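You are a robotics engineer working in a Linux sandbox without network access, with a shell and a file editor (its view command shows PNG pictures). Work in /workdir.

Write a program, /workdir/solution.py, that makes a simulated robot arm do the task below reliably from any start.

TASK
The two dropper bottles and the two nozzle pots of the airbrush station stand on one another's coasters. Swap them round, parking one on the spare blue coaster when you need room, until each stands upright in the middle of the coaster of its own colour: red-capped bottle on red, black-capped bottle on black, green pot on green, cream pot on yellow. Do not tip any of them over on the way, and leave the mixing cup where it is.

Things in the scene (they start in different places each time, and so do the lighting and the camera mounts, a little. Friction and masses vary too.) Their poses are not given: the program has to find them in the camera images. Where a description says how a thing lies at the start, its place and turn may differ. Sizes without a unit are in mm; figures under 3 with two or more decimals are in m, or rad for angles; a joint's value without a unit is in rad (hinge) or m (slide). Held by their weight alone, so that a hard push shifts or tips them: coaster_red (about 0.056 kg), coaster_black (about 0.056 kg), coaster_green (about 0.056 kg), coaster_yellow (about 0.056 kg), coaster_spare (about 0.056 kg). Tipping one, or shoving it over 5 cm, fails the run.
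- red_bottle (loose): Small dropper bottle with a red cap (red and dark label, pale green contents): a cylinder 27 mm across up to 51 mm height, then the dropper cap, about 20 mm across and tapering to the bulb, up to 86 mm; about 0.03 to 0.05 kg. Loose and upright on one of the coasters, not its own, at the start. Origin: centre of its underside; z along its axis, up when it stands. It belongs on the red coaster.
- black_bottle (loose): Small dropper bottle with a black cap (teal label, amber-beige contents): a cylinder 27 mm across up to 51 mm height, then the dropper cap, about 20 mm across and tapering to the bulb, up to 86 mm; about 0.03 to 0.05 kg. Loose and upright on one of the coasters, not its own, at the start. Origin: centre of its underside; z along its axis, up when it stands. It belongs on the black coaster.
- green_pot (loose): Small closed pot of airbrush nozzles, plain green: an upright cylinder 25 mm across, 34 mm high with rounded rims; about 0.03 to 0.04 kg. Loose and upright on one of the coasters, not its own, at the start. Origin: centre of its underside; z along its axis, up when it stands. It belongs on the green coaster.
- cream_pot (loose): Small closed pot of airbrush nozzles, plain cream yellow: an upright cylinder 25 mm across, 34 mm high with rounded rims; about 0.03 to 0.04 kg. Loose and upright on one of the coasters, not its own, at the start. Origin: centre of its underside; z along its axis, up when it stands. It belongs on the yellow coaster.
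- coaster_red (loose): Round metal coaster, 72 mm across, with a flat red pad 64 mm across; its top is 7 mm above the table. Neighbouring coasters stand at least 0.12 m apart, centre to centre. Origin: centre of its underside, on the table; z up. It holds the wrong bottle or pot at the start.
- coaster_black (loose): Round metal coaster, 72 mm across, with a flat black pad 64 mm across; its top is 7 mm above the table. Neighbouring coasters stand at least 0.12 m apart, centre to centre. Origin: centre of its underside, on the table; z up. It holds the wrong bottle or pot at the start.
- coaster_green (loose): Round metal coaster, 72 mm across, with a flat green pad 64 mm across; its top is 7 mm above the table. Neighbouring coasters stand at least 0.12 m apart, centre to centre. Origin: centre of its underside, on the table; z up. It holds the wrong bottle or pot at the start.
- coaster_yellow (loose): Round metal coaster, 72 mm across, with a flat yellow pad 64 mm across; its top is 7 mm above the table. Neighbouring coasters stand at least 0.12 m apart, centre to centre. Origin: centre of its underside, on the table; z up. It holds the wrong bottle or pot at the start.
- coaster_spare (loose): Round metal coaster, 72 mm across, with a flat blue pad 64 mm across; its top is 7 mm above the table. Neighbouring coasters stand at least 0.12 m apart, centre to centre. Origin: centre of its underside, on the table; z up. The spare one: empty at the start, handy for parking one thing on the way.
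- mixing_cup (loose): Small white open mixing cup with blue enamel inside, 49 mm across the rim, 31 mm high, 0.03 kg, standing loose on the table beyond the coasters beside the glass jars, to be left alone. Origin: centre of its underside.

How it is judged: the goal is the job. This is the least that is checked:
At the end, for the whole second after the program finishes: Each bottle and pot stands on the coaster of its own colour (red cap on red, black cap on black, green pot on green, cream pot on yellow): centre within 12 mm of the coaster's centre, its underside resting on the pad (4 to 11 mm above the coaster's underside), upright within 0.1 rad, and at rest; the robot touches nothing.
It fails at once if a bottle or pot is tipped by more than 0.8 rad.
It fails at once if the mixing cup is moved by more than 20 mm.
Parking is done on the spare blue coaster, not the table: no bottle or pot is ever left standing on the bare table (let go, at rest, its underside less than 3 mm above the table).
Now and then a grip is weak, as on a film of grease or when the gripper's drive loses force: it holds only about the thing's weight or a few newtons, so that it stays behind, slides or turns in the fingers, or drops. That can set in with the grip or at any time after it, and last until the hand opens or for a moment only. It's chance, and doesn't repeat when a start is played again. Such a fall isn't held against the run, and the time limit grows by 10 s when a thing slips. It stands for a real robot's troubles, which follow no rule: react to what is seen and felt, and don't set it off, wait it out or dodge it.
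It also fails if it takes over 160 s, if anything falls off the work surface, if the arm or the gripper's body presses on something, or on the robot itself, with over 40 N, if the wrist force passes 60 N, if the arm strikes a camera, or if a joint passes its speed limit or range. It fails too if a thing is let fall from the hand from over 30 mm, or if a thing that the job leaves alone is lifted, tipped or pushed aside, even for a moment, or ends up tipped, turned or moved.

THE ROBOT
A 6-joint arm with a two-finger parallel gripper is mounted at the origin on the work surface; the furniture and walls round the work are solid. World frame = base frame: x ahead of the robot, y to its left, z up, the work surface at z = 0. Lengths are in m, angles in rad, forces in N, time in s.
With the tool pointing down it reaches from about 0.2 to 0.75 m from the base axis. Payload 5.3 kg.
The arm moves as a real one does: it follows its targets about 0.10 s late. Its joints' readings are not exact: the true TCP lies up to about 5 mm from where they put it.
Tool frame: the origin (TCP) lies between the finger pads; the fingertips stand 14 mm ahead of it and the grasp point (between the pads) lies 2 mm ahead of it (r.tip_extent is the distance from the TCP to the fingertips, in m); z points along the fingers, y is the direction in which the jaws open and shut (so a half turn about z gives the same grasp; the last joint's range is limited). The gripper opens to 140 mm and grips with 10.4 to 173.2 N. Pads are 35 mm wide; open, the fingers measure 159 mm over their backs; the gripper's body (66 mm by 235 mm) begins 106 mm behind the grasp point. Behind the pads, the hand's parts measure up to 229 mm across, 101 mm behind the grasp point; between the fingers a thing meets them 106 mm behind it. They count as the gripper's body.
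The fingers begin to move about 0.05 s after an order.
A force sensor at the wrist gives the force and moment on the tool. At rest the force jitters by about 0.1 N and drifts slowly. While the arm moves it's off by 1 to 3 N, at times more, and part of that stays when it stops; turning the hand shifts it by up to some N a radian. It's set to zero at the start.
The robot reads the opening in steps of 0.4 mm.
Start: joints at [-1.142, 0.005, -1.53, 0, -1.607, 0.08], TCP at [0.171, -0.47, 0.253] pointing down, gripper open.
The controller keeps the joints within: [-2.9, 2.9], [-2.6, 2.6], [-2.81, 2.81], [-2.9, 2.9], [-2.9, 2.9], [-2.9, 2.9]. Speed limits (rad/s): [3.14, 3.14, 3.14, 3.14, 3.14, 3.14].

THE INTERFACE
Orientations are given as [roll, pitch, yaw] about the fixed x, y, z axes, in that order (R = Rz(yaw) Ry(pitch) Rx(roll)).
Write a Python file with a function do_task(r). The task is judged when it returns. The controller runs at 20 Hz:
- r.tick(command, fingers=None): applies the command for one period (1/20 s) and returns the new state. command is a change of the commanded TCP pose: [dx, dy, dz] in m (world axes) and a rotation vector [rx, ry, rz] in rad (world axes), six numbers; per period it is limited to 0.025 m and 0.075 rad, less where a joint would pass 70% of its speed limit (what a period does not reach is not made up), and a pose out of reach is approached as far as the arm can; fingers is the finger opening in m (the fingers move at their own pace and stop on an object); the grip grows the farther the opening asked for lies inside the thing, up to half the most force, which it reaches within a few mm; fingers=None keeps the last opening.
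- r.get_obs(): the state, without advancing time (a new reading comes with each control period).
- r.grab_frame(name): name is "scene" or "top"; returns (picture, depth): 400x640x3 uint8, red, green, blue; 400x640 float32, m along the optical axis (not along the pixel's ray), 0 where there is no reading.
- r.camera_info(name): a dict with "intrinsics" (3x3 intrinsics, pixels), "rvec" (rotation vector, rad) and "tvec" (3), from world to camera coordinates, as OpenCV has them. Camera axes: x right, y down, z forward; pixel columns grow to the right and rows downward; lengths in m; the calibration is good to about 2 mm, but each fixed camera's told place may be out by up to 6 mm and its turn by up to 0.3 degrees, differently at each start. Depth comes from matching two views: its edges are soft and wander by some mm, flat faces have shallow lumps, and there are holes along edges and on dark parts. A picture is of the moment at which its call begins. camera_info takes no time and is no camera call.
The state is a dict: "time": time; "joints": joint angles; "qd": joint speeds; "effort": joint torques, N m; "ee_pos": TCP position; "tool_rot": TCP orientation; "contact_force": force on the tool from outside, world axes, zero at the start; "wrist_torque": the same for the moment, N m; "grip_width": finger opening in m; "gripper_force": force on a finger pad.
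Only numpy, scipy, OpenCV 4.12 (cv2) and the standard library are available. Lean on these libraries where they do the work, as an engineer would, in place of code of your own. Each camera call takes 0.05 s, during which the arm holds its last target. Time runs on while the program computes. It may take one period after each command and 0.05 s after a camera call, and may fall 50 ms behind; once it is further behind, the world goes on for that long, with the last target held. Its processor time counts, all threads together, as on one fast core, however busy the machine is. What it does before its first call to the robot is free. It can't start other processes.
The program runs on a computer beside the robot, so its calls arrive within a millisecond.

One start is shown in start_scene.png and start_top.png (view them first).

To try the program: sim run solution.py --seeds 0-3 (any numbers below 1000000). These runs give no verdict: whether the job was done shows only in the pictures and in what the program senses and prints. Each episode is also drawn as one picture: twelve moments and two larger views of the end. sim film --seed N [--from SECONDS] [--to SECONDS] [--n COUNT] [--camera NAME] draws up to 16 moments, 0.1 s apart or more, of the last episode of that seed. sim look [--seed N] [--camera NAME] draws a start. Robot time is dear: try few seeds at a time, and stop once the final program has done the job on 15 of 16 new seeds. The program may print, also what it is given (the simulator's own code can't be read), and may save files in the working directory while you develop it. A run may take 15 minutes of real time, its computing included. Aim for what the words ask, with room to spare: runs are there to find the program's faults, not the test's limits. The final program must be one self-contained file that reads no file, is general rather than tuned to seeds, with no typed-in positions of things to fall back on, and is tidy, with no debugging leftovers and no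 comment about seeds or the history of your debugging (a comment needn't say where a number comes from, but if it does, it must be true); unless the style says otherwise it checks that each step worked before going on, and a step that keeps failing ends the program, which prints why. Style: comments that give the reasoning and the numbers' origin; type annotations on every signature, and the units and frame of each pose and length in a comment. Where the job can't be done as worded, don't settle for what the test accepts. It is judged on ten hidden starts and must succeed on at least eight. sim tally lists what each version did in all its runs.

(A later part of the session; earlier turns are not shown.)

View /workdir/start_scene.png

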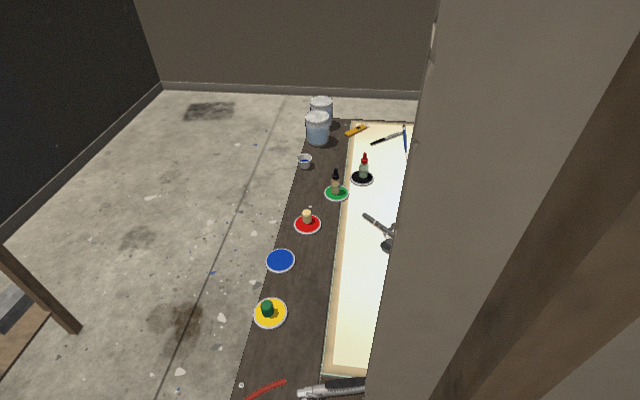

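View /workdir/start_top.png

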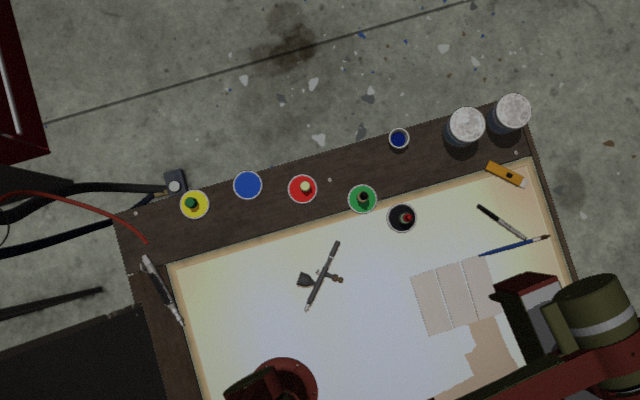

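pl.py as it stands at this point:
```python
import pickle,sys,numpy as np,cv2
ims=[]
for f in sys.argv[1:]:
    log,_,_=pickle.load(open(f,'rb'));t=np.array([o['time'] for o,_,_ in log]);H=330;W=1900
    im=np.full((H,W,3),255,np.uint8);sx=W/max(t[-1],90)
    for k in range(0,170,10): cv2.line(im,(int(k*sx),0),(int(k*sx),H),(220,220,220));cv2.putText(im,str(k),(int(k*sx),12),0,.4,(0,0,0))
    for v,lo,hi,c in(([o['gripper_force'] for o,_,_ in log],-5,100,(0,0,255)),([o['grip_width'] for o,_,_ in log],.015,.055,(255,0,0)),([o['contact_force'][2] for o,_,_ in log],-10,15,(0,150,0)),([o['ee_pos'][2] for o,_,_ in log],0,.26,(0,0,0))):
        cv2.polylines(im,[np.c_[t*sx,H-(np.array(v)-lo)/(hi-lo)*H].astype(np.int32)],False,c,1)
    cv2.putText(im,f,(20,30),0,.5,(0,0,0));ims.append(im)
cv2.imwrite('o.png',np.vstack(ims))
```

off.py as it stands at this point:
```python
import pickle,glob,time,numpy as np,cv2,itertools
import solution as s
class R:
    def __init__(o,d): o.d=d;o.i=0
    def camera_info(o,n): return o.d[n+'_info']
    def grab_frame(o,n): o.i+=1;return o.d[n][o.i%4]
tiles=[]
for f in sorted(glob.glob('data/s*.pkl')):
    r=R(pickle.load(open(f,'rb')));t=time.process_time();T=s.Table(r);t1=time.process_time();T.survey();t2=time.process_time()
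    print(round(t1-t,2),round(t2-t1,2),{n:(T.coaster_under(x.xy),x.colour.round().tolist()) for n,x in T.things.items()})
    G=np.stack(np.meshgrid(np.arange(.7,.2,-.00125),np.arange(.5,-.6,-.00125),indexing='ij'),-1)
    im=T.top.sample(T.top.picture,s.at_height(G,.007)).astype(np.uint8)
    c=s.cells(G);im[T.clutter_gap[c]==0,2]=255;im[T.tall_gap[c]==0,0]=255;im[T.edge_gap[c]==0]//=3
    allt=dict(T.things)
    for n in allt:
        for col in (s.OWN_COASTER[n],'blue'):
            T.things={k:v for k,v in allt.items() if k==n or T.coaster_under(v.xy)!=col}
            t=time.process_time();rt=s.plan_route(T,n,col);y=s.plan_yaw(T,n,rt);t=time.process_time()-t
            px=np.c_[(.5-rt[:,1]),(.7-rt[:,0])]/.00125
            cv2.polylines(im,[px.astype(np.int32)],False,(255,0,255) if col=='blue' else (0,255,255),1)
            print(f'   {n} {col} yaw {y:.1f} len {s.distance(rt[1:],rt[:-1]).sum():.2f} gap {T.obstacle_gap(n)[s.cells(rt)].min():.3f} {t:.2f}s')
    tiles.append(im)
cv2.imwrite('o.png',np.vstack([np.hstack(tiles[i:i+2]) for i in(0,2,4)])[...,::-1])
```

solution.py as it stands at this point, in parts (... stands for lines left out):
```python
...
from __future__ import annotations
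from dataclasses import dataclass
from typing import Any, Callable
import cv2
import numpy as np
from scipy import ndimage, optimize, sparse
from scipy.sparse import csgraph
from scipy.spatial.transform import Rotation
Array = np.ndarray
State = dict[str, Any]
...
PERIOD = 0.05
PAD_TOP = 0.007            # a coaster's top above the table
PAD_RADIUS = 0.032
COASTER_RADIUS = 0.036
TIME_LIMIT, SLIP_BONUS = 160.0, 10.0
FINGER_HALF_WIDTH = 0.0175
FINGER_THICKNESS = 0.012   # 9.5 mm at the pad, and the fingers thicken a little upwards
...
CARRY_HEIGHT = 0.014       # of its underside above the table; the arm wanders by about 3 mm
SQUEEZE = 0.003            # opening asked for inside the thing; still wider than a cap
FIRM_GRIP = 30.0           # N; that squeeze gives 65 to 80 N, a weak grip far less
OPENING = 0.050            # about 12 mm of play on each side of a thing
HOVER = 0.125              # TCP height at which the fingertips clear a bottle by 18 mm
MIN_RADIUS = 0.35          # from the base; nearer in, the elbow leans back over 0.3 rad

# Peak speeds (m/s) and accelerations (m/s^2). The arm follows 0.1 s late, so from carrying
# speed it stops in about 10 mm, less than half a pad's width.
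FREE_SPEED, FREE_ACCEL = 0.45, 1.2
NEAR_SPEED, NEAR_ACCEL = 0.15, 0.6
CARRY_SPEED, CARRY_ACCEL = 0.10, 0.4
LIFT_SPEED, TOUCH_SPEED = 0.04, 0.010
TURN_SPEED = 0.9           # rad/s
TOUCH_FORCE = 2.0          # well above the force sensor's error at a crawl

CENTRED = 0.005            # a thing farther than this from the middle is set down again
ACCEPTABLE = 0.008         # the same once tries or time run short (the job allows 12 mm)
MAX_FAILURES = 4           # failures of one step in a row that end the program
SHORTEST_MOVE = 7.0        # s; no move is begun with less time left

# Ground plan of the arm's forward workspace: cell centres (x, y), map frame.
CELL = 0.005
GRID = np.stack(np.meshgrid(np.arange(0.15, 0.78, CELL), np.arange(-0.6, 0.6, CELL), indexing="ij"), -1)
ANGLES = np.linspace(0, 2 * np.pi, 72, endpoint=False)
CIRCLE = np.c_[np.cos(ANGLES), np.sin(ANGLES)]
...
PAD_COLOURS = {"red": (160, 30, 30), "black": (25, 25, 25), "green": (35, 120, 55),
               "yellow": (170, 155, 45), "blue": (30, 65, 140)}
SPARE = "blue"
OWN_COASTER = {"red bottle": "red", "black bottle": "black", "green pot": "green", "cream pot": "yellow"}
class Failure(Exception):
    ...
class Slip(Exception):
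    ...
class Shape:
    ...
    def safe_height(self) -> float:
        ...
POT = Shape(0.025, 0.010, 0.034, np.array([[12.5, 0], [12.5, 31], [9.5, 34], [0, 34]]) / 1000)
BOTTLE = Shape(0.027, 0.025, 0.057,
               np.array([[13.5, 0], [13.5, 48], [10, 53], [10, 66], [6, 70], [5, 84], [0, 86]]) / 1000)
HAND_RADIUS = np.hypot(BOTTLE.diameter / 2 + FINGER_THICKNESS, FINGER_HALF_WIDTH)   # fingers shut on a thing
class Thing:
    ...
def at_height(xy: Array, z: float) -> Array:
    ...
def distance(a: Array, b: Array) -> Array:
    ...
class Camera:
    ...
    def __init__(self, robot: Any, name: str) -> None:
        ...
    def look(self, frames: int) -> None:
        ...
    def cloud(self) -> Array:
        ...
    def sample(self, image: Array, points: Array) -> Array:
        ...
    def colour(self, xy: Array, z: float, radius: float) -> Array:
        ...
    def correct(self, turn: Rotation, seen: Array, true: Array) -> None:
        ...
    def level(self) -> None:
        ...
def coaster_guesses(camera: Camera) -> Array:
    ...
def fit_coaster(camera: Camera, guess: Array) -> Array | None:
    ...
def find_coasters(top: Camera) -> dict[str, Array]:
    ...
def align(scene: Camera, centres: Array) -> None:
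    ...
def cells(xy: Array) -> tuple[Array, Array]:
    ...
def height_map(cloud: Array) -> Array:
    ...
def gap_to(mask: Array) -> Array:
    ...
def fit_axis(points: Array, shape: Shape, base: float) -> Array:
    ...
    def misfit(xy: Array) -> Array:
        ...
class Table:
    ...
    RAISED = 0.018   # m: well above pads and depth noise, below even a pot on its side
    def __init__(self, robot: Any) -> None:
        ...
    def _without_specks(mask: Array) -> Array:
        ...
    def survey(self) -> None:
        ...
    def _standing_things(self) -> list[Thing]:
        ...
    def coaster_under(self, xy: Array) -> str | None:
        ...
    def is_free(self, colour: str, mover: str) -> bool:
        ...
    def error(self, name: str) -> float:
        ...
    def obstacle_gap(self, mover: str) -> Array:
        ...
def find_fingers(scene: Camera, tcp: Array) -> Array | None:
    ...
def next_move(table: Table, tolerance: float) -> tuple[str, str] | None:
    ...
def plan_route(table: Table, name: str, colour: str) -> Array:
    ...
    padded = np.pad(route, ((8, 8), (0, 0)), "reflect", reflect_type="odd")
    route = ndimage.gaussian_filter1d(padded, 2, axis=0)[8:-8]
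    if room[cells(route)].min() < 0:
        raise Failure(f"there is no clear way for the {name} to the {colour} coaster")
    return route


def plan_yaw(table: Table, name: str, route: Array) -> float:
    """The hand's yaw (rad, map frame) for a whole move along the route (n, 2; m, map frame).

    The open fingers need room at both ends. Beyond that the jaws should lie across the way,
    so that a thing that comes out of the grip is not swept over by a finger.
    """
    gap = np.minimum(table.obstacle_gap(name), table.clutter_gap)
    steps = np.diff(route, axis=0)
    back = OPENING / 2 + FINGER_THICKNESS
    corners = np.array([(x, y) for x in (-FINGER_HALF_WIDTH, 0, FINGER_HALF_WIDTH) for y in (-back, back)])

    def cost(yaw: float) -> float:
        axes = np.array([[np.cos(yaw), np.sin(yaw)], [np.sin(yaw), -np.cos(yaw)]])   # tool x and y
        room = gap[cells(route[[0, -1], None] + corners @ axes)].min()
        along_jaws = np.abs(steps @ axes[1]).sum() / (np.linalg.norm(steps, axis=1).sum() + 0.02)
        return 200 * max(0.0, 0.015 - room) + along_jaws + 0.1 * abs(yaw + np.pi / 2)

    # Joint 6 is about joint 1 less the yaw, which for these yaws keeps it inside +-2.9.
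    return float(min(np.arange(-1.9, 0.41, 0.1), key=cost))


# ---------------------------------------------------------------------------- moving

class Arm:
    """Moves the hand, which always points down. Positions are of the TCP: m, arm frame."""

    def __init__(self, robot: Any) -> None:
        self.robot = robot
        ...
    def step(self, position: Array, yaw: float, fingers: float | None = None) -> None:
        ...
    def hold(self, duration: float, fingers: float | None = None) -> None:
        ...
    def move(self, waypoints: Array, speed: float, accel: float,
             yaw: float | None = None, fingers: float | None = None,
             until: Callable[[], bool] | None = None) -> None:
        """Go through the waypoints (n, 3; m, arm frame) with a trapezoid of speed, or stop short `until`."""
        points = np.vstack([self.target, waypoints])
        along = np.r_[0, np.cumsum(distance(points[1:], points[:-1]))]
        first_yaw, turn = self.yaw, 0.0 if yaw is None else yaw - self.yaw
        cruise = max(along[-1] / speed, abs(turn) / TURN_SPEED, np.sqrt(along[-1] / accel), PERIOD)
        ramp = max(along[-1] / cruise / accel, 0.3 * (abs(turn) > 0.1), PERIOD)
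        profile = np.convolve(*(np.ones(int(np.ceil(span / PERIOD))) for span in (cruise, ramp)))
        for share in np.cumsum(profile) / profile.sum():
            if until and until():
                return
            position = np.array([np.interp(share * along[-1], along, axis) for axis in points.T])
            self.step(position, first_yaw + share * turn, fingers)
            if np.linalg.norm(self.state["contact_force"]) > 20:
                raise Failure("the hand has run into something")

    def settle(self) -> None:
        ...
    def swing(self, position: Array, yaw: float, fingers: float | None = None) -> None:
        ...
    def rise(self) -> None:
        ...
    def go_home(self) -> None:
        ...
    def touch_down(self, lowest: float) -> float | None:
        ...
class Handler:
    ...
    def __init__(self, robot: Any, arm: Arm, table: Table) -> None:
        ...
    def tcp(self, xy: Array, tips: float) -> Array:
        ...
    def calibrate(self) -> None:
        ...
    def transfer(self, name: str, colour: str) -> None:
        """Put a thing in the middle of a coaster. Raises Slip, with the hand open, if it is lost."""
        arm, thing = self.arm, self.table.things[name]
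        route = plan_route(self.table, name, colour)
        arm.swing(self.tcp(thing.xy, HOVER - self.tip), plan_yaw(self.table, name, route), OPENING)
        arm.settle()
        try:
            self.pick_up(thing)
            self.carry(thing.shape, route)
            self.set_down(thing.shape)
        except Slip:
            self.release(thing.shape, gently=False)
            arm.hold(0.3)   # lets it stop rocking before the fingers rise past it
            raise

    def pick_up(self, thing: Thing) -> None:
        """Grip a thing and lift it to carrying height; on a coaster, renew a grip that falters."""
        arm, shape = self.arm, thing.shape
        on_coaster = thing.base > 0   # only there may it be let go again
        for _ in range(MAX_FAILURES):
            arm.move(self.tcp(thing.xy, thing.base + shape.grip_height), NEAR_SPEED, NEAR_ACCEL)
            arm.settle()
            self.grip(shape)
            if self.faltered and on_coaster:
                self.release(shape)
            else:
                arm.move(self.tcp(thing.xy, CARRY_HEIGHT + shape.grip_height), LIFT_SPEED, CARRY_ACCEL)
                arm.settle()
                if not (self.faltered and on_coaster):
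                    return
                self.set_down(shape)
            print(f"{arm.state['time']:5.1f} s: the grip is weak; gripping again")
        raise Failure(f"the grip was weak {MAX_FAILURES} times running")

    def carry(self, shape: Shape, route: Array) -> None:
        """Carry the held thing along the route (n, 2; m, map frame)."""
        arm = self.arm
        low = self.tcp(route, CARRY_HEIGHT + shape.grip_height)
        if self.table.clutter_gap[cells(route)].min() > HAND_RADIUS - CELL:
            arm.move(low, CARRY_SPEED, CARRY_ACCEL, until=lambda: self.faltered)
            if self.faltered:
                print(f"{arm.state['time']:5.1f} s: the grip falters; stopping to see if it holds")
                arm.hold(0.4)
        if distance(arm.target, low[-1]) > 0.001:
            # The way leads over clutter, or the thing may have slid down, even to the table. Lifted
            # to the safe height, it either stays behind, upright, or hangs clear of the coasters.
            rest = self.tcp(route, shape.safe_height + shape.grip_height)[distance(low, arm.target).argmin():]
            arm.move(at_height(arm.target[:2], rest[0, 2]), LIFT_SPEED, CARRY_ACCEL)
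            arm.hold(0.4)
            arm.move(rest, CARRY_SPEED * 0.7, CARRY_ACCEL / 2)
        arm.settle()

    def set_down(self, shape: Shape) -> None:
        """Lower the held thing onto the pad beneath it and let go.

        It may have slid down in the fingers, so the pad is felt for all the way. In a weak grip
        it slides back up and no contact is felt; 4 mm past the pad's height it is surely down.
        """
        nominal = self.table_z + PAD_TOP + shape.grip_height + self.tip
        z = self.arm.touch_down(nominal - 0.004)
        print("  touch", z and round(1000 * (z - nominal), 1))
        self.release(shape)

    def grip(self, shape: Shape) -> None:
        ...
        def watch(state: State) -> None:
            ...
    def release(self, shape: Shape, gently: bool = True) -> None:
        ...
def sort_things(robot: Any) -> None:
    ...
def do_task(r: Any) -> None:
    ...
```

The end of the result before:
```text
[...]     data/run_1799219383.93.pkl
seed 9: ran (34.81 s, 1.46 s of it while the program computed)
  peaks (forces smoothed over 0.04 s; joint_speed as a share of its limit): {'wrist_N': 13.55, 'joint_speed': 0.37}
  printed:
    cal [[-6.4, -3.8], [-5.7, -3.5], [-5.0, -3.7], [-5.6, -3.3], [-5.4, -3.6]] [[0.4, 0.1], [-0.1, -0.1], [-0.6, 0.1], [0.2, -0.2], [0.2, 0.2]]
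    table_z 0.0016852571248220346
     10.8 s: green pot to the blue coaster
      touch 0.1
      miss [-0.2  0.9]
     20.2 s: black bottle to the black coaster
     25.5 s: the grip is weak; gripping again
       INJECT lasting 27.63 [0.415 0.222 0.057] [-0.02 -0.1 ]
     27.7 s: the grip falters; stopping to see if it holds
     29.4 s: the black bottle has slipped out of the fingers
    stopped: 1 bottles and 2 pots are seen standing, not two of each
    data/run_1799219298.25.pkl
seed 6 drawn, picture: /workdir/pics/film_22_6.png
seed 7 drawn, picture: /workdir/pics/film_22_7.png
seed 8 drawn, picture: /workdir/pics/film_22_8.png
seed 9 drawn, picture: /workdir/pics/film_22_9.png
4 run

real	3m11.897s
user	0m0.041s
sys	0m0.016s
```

```bash
cd /workdir; python3 pl.py data/run_*; cp o.png o_prev.png; python3 - <<'E'
t=open('solution.py').read()
def rep(a,b):
    global t
    assert t.count(a)==1,(a,t.count(a));t=t.replace(a,b)
def between(a,b,new):
    global t
    i=t.index(a);j=t.index(b,i);t=t[:i]+new+t[j:]
between("def plan_yaw(","# ---------------------------------------------------------------------------- moving",'''def plan_yaws(table: Table, name: str, route: Array) -> tuple[float, float]:
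    """The hand's yaw (rad, map frame) at the start and at the end of the route (n, 2; m, map frame).

    The open fingers need room at both ends. Beyond that the jaws should lie along the way where
    it crosses the coasters' rims: they then cage the thing, and even a weak grip keeps it upright.
    """
    gap = np.minimum(table.obstacle_gap(name), table.clutter_gap)
    # Joint 6 is about joint 1 less the yaw, which for these yaws keeps it inside +-2.9.
    yaws = np.arange(-1.8, 1.31, 0.1)
    across, jaws = np.c_[np.cos(yaws), np.sin(yaws)], np.c_[np.sin(yaws), -np.cos(yaws)]   # tool x and y
    back = OPENING / 2 + FINGER_THICKNESS
    corners = np.array([x * across + y * jaws
                        for x in (-FINGER_HALF_WIDTH, 0, FINGER_HALF_WIDTH) for y in (-back, back)])

    def cost(way: Array) -> Array:
        """Of each yaw at the first point of a way (n, 2; m, map frame)."""
        heading = way[np.abs(distance(way, way[0]) - 0.045).argmin()] - way[0]
        room = gap[cells(way[0] + corners)].min(0)
        return 200 * np.maximum(0, 0.015 - room) + np.abs(across @ heading) / 0.045

    # Small charges on turning from the arm's rest, and on turning with the thing, settle ties.
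    total = (cost(route) + 0.05 * yaws)[:, None] + cost(route[::-1]) + 0.2 * (yaws[:, None] - yaws) ** 2
    first, last = np.unravel_index(total.argmin(), total.shape)
    return float(yaws[first]), float(yaws[last])


''')
rep("        arm.swing(self.tcp(thing.xy, HOVER - self.tip), plan_yaw(self.table, name, route), OPENING)\n","        first_yaw, last_yaw = plan_yaws(self.table, name, route)\n        arm.swing(self.tcp(thing.xy, HOVER - self.tip), first_yaw, OPENING)\n")
rep("self.carry(thing.shape, route)","self.carry(thing.shape, route, last_yaw)")
between("    def carry(","    def set_down(",'''    def carry(self, shape: Shape, route: Array, yaw: float) -> None:
        """Carry the held thing along the route (n, 2; m, map frame), turning to the yaw (rad)."""
        arm = self.arm
        # Where no way round the low clutter was found, the thing goes over it.
        extra = Table.RAISED if self.table.clutter_gap[cells(route)].min() < HAND_RADIUS - CELL else 0.0
        way = self.tcp(route, CARRY_HEIGHT + extra + shape.grip_height)
        arm.move(way, CARRY_SPEED, CARRY_ACCEL, yaw, until=lambda: self.faltered)
        if distance(arm.target, way[-1]) > 0.002:
            print(f"{arm.state['time']:5.1f} s: the grip falters; stopping to see if it holds")
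            arm.hold(0.4)
            if arm.state["gripper_force"] < FIRM_GRIP:
                # It may be left here, and on a rim it would topple: ease it wholly on or off the coaster.
                rims = np.abs(distance(route[:, None], np.array(list(self.table.coasters.values()))) - COASTER_RADIUS)
                level = way[rims.min(1) > shape.diameter / 2 + 0.003]
                if len(level):
                    arm.move(level[distance(level, arm.target).argmin()], LIFT_SPEED, CARRY_ACCEL)
                    arm.hold(0.2)
            # It may have slid down, even to the table. Lifted to the safe height, it either
            # stays behind, upright, or hangs clear of the coasters.
            rest = way[distance(way, arm.target).argmin():] + [0, 0, shape.safe_height - CARRY_HEIGHT]
            arm.move(at_height(arm.target[:2], rest[0, 2]), LIFT_SPEED, CARRY_ACCEL)
            arm.hold(0.4)
            arm.move(rest, CARRY_SPEED * 0.7, CARRY_ACCEL / 2, yaw)
        arm.settle()

''')
open('solution.py','w').write(t)
t=open('off.py').read()
t=t.replace("y=s.plan_yaw(T,n,rt)","y=np.round(s.plan_yaws(T,n,rt),1)").replace("{y:.1f}","{y}").replace("{t:.2f}s","clut {T.clutter_gap[s.cells(rt)].min():.3f}")
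open('off.py','w').write(t)
E
OMP_NUM_THREADS=1 OPENBLAS_NUM_THREADS=1 python3 off.py | grep yaw
```

View /workdir/o.png

View /workdir/o_prev.png

```text
   black bottle black yaw [0.4 0.2] len 0.17 gap 0.056 clut 0.051
   black bottle blue yaw [-0.1  0. ] len 0.18 gap 0.115 clut 0.113
   red bottle red yaw [ 0.5 -0.8] len 0.52 gap 0.055 clut 0.050
   red bottle blue yaw [ 0.5 -0.3] len 0.39 gap 0.055 clut 0.058
   green pot green yaw [0.2 0.1] len 0.46 gap 0.062 clut 0.078
   green pot blue yaw [0.3 0.5] len 0.28 gap 0.056 clut 0.097
   cream pot yellow yaw [1.  0.3] len 0.17 gap 0.124 clut 0.102
   cream pot blue yaw [-0.5  0. ] len 0.14 gap 0.154 clut 0.143
   black bottle black yaw [-0.5 -0.2] len 0.24 gap 0.175 clut 0.094
   black bottle blue yaw [0.1 0. ] len 0.32 gap 0.065 clut 0.060
   red bottle red yaw [-0.5 -0.3] len 0.24 gap 0.176 clut 0.107
   red bottle blue yaw [1.1 0.8] len 0.15 gap 0.069 clut 0.069
   green pot green yaw [0.4 0.5] len 0.11 gap 0.127 clut 0.102
   green pot blue yaw [-0.3  0. ] len 0.51 gap 0.056 clut 0.060
   cream pot yellow yaw [0.5 0.4] len 0.12 gap 0.124 clut 0.097
   cream pot blue yaw [-0.4  0. ] len 0.63 gap 0.055 clut 0.060
   black bottle black yaw [-0.4 -1. ] len 0.14 gap 0.161 clut 0.131
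   black bottle blue yaw [ 0.3 -0.5] len 0.25 gap 0.058 clut 0.122
   red bottle red yaw [0.4 0. ] len 0.19 gap 0.130 clut 0.091
   red bottle blue yaw [-0.4 -0.6] len 0.68 gap 0.053 clut 0.057
   green pot green yaw [-0.9 -0.1] len 0.14 gap 0.161 clut 0.131
   green pot blue yaw [-1.8 -0.5] len 0.17 gap 0.104 clut 0.122
   cream pot yellow yaw [0.4 0.1] len 0.18 gap 0.130 clut 0.096
   cream pot blue yaw [ 0.4 -0.6] len 0.45 gap 0.055 clut 0.040
   black bottle black yaw [0.4 0. ] len 0.23 gap 0.094 clut 0.128
   black bottle blue yaw [0.5 0.6] len 0.30 gap 0.054 clut 0.050
   red bottle red yaw [ 0.4 -0.1] len 0.10 gap 0.119 clut 0.068
   red bottle blue yaw [-0.5  0.6] len 0.55 gap 0.054 clut 0.050
   green pot green yaw [-0.5 -0.1] len 0.28 gap 0.143 clut 0.096
   green pot blue yaw [-1.8 -1.6] len 0.17 gap 0.060 clut 0.056
   cream pot yellow yaw [-0.6 -0.1] len 0.61 gap 0.055 clut 0.040
   cream pot blue yaw [-0.6  0.6] len 0.67 gap 0.054 clut 0.050
   black bottle black yaw [-0.8  0.5] len 0.32 gap 0.055 clut 0.060
   black bottle blue yaw [ 0.6 -0.6] len 0.12 gap 0.101 clut 0.114
   red bottle red yaw [ 0.4 -0.4] len 0.38 gap 0.055 clut 0.110
   red bottle blue yaw [ 0.5 -0.9] len 0.26 gap 0.055 clut 0.110
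   green pot green yaw [ 0.4 -0.8] len 0.32 gap 0.054 clut 0.067
   green pot blue yaw [ 0.4 -0.9] len 0.43 gap 0.055 clut 0.067
   cream pot yellow yaw [-0.4  0.6] len 0.37 gap 0.056 clut 0.103
   cream pot blue yaw [-0.5 -0.9] len 0.67 gap 0.054 clut 0.085
   black bottle black yaw [-1.8 -0.8] len 0.20 gap 0.152 clut 0.121
   black bottle blue yaw [-0.5  0. ] len 0.20 gap 0.138 clut 0.121
   red bottle red yaw [-0.6  0.9] len 0.19 gap 0.152 clut 0.121
   red bottle blue yaw [-0.9  0.1] len 0.36 gap 0.055 clut 0.121
   green pot green yaw [-1.8 -1.5] len 0.17 gap 0.065 clut 0.062
   green pot blue yaw [-0.8 -0.5] len 0.22 gap 0.127 clut 0.098
   cream pot yellow yaw [-1.8 -1.6] len 0.18 gap 0.065 clut 0.062
   cream pot blue yaw [0.5 0. ] len 0.23 gap 0.065 clut 0.062
```

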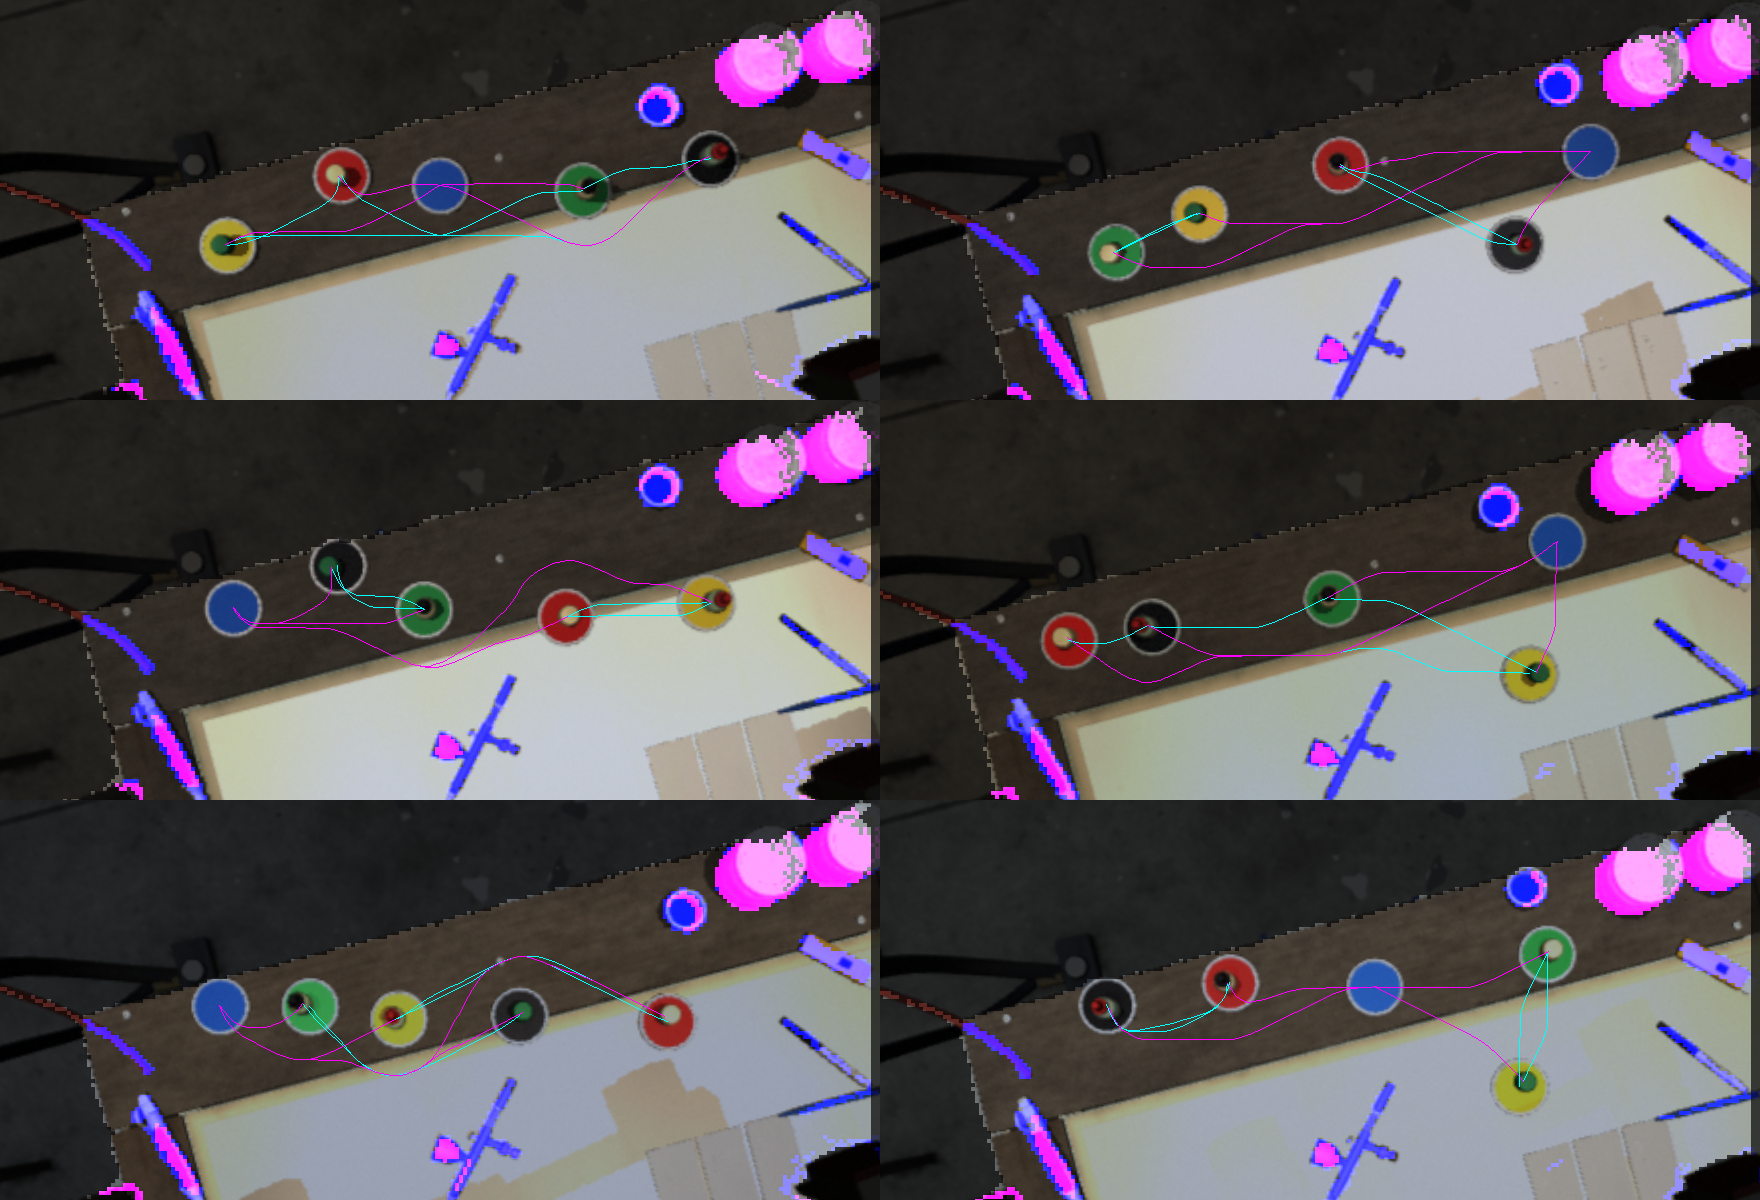

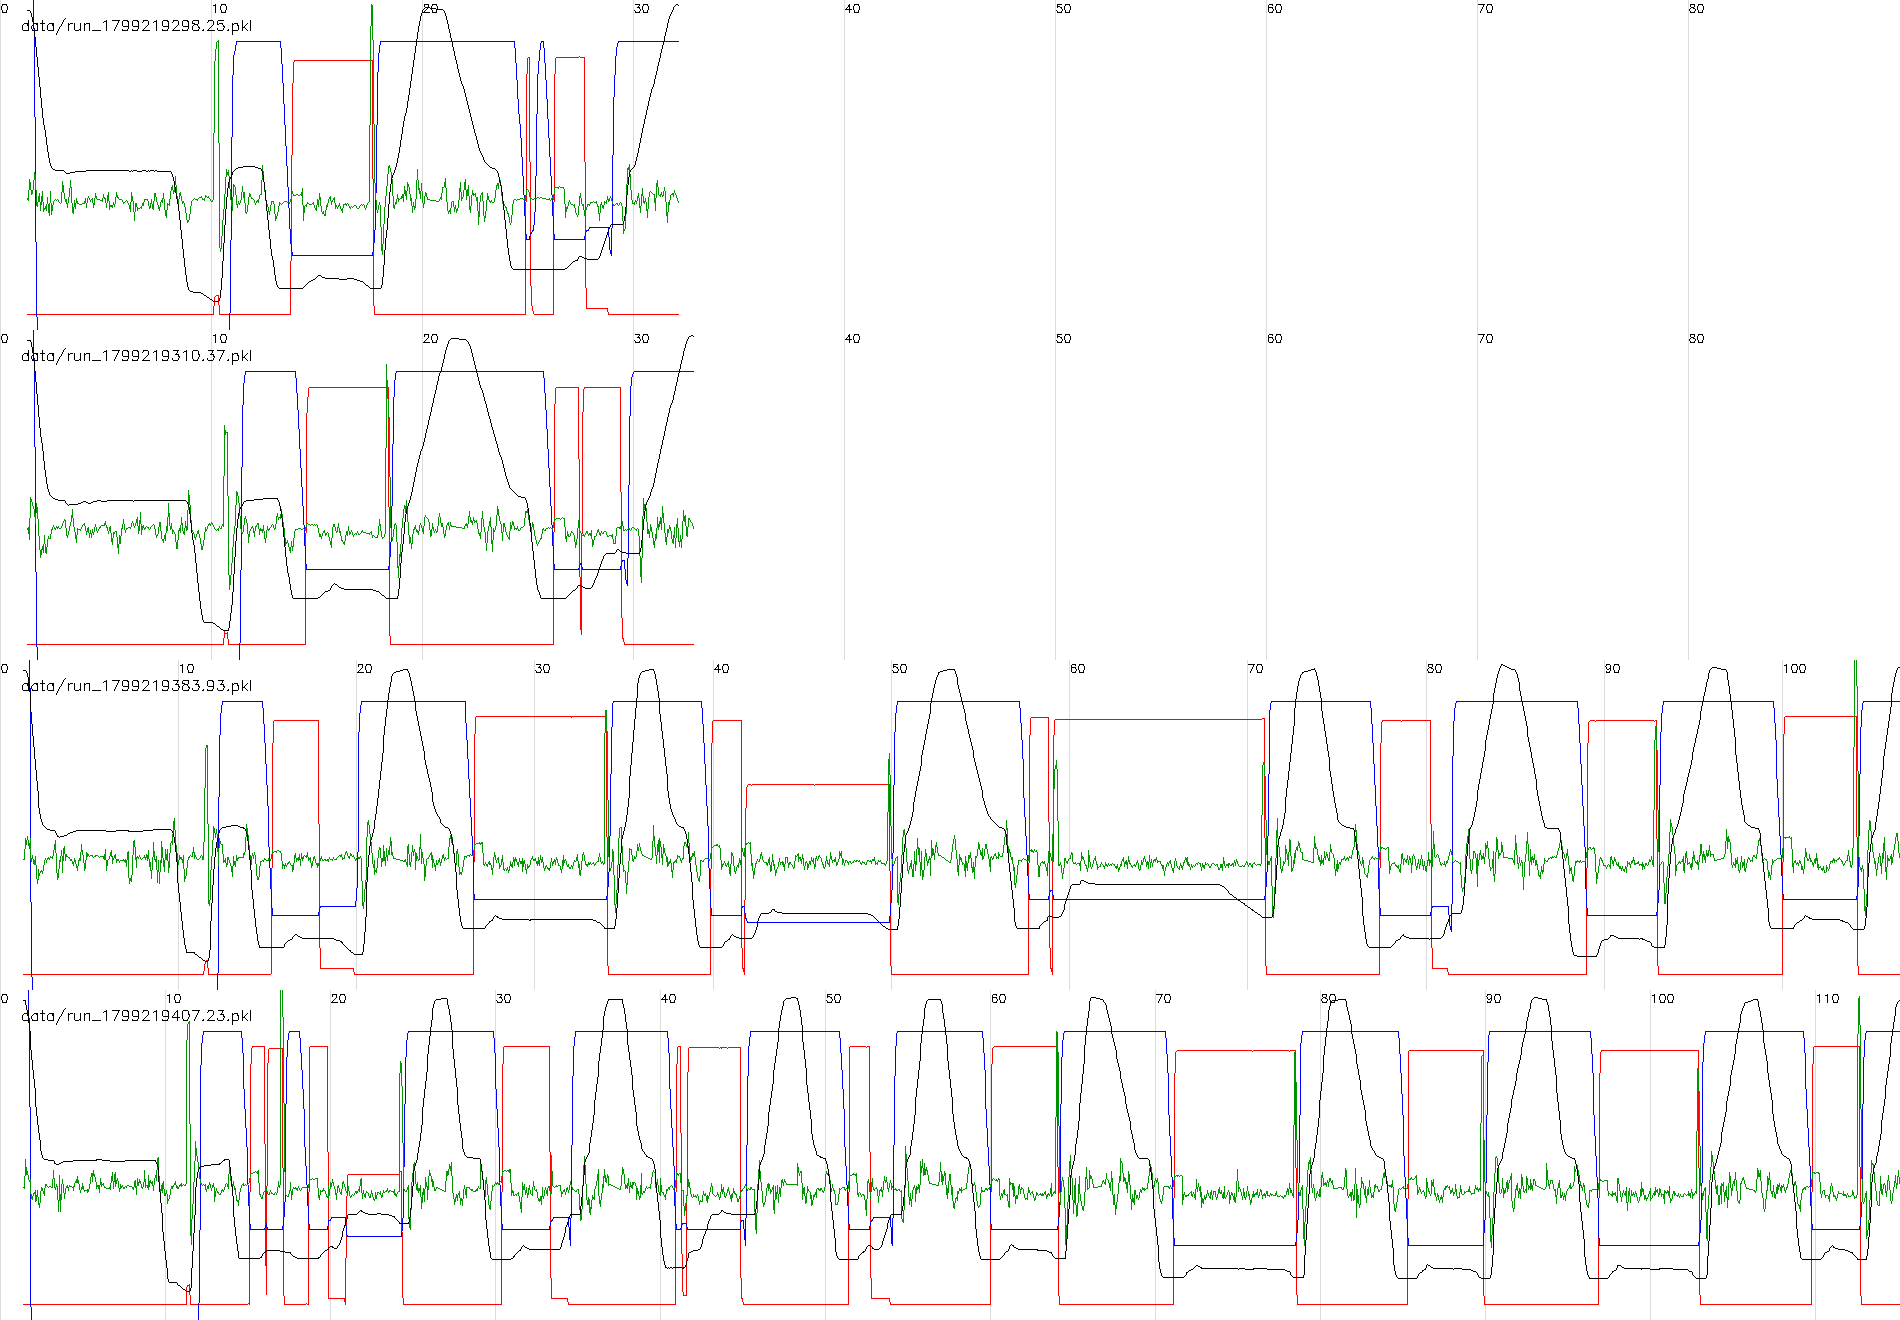

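```bash
cd /workdir; python3 - <<'E'
t=open('solution.py').read()
def rep(a,b):
    global t
    assert t.count(a)==1,(a,t.count(a));t=t.replace(a,b)
rep('np.linalg.norm(self.state["contact_force"]) > 20','np.linalg.norm(self.state["contact_force"]) > COLLISION_FORCE')
rep("LIFT_SPEED, TOUCH_SPEED = 0.04, 0.010","LIFT_SPEED, TOUCH_SPEED = 0.04, 0.007")
rep("error at a crawl\n","error at a crawl\nCOLLISION_FORCE = 30.0     # half of what the wrist may bear\n")
rep('''        for _ in range(MAX_FAILURES):
            arm.move(self.tcp(thing.xy, thing.base + shape.grip_height), NEAR''','''        tips = max(thing.base + shape.grip_height, PAD_TOP + 0.005)   # clear of a coaster beside it
        for _ in range(MAX_FAILURES):
            arm.move(self.tcp(thing.xy, tips), NEAR''')
open('solution.py','w').write(t)
t=open('inj.txt').read()
t=t.replace("random.randint(2, 40)","random.randint(7, 14)").replace('    if st["at"] is not None and np','    if st["at"] is not None and 0.5 < s.log[-1][0]["gripper_force"] < 50 and s.log[-1][2] is None and s.log[-3][2] is None: st["at"] = None\n    if st["at"] is not None and np')
open('inj.txt','w').write(t)
E
rm data/run_*; cat solution.py wrap.txt inj.txt > dbg.py; time sim run dbg.py --seeds 7-10 | grep -v -e cal -e table_z
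```

```text
seed 7: ran (119.8 s, 2.6 s of it while the program computed)
  peaks (forces smoothed over 0.04 s; joint_speed as a share of its limit): {'wrist_N': 7.16, 'joint_speed': 0.3}
  printed:
     11.5 s: red bottle to the blue coaster
      touch 0.5
      miss [1.9 0.7]
     20.4 s: black bottle to the black coaster
      touch 0.5
      miss [ 1.8 -0.8]
     36.8 s: red bottle to the red coaster
      touch -0.1
      miss [-0.5  2.5]
     52.9 s: cream pot to the blue coaster
       INJECT moment 59.2 [ 0.459 -0.197  0.041] [ 0.07 -0.07]
     59.3 s: the grip falters; stopping to see if it holds
      touch 14.8
      miss [1.6 0.2]
     67.9 s: green pot to the green coaster
      touch 0.4
      miss [-0.1  0. ]
     81.0 s: cream pot to the yellow coaster
       INJECT lasting 87.13 [ 0.51  -0.228  0.041] [-0.03  0.1 ]
     87.2 s: the grip falters; stopping to see if it holds
     89.2 s: the cream pot has slipped out of the fingers
      miss [  53.8 -292.8]
     91.8 s: cream pot to the yellow coaster
       INJECT lasting 97.45 [ 0.506 -0.189  0.043] [0.  0.1]
     97.5 s: the grip falters; stopping to see if it holds
     99.5 s: the cream pot has slipped out of the fingers
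      miss [  48.4 -257.7]
    101.8 s: cream pot to the yellow coaster
       INJECT moment 107.72 [ 0.506 -0.155  0.043] [-0.03  0.1 ]
    107.8 s: the grip falters; stopping to see if it holds
      touch 15.7
      miss [3.2 0. ]
    118.0 s: done; off centre: red bottle 2.6 mm, black bottle 2.0 mm, green pot 0.5 mm, cream pot 3.2 mm
    data/run_1799219694.63.pkl
seed 8: ran (127.43 s, 2.43 s of it while the program computed)
  peaks (forces smoothed over 0.04 s; joint_speed as a share of its limit): {'wrist_N': 9.76, 'joint_speed': 0.43}
  printed:
     12.3 s: cream pot to the blue coaster
       INJECT moment 16.51 [ 0.436 -0.361  0.042] [0.04 0.09]
     16.6 s: the grip falters; stopping to see if it holds
      touch 9.1
      miss [0.5 0.2]
     25.5 s: red bottle to the red coaster
     30.5 s: the grip is weak; gripping again
       INJECT lasting 32.48 [0.48  0.063 0.058] [-0.09 -0.05]
     32.6 s: the grip falters; stopping to see if it holds
     35.1 s: the red bottle has slipped out of the fingers
      miss [ 58.6 449.2]
     37.5 s: red bottle to the red coaster
       INJECT moment 43.6 [0.462 0.055 0.057] [-0.06 -0.08]
     43.7 s: the grip falters; stopping to see if it holds
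      touch 16.0
      miss [-1.3 -1.3]
     58.0 s: cream pot to the yellow coaster
       INJECT lasting 63.88 [ 0.444 -0.237  0.044] [-0.04  0.09]
     64.0 s: the grip falters; stopping to see if it holds
     66.5 s: the cream pot has slipped out of the fingers
      miss [ -52.8 -297.4]
     69.0 s: cream pot to the yellow coaster
     74.2 s: the grip is weak; gripping again
      touch 0.3
      miss [1.  1.1]
     84.5 s: black bottle to the blue coaster
      touch 0.4
      miss [ 0.6 -0.8]
    100.1 s: green pot to the green coaster
      touch 0.4
      miss [1.7 2.8]
    114.5 s: black bottle to the black coaster
      touch -0.0
      miss [ 1.4 -0.1]
    125.6 s: done; off centre: red bottle 2.4 mm, black bottle 1.4 mm, green pot 2.6 mm, cream pot 1.8 mm
    data/run_1799219695.96.pkl
seed 9: ran (116.87 s, 2.27 s of it while the program computed)
  peaks (forces smoothed over 0.04 s; joint_speed as a share of its limit): {'wrist_N': 6.99, 'joint_speed': 0.36}
  printed:
     11.0 s: green pot to the blue coaster
       INJECT lasting 15.37 [ 0.482 -0.191  0.043] [0.  0.1]
     15.5 s: the grip falters; stopping to see if it holds
     17.9 s: the green pot has slipped out of the fingers
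      miss [  -0.2 -117.8]
     20.2 s: green pot to the blue coaster
       INJECT lasting 25.83 [ 0.482 -0.169  0.043] [0.  0.1]
     25.9 s: the grip falters; stopping to see if it holds
     27.8 s: the green pot has slipped out of the fingers
      miss [ -1.  -78.4]
     30.1 s: green pot to the blue coaster
       INJECT moment 35.98 [ 0.481 -0.115  0.042] [-0.   0.1]
     36.1 s: the grip falters; stopping to see if it holds
      touch 7.9
      miss [0.4 1.4]
     44.2 s: black bottle to the black coaster
       INJECT lasting 50.58 [0.418 0.229 0.058] [-0.03 -0.09]
     50.7 s: the grip falters; stopping to see if it holds
      touch 8.8
      miss [ 0.7 -0.1]
     66.6 s: red bottle to the red coaster
      touch -0.1
      miss [0.1 0.8]
     83.4 s: cream pot to the yellow coaster
      touch None
     91.1 s: the grip is weak; gripping again
      touch 0.9
      miss [ 2.  -0.1]
    102.5 s: green pot to the green coaster
      touch 0.3
      miss [-0.9  1. ]
    115.0 s: done; off centre: red bottle 0.9 mm, black bottle 1.2 mm, green pot 1.3 mm, cream pot 2.2 mm
    data/run_1799219690.03.pkl
seed 10: ran (55.4 s, 1.2 s of it while the program computed)
  peaks (forces smoothed over 0.04 s; joint_speed as a share of its limit): {'wrist_N': 7.49, 'joint_speed': 0.52}
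  printed:
     11.6 s: cream pot to the blue coaster
       INJECT lasting 16.85 [ 0.458 -0.281  0.042] [-0.04  0.09]
     16.9 s: the grip falters; stopping to see if it holds
     18.9 s: the cream pot has slipped out of the fingers
      miss [-3.000e-01 -4.684e+02]
     21.4 s: cream pot to the blue coaster
      touch 2.2
      miss [1.8 1.2]
     36.6 s: green pot to the green coaster
       INJECT moment 42.28 [ 0.476 -0.015  0.043] [-0.06 -0.08]
     42.4 s: the grip falters; stopping to see if it holds
      touch 14.4
    stopped: only 4 of the coasters can be seen
    data/run_1799219610.85.pkl
seed 7 drawn, picture: /workdir/pics/film_26_7.png
seed 8 drawn, picture: /workdir/pics/film_26_8.png
seed 9 drawn, picture: /workdir/pics/film_26_9.png
seed 10 drawn, picture: /workdir/pics/film_26_10.png
4 run

real	3m10.020s
user	0m0.049s
sys	0m0.005s
```

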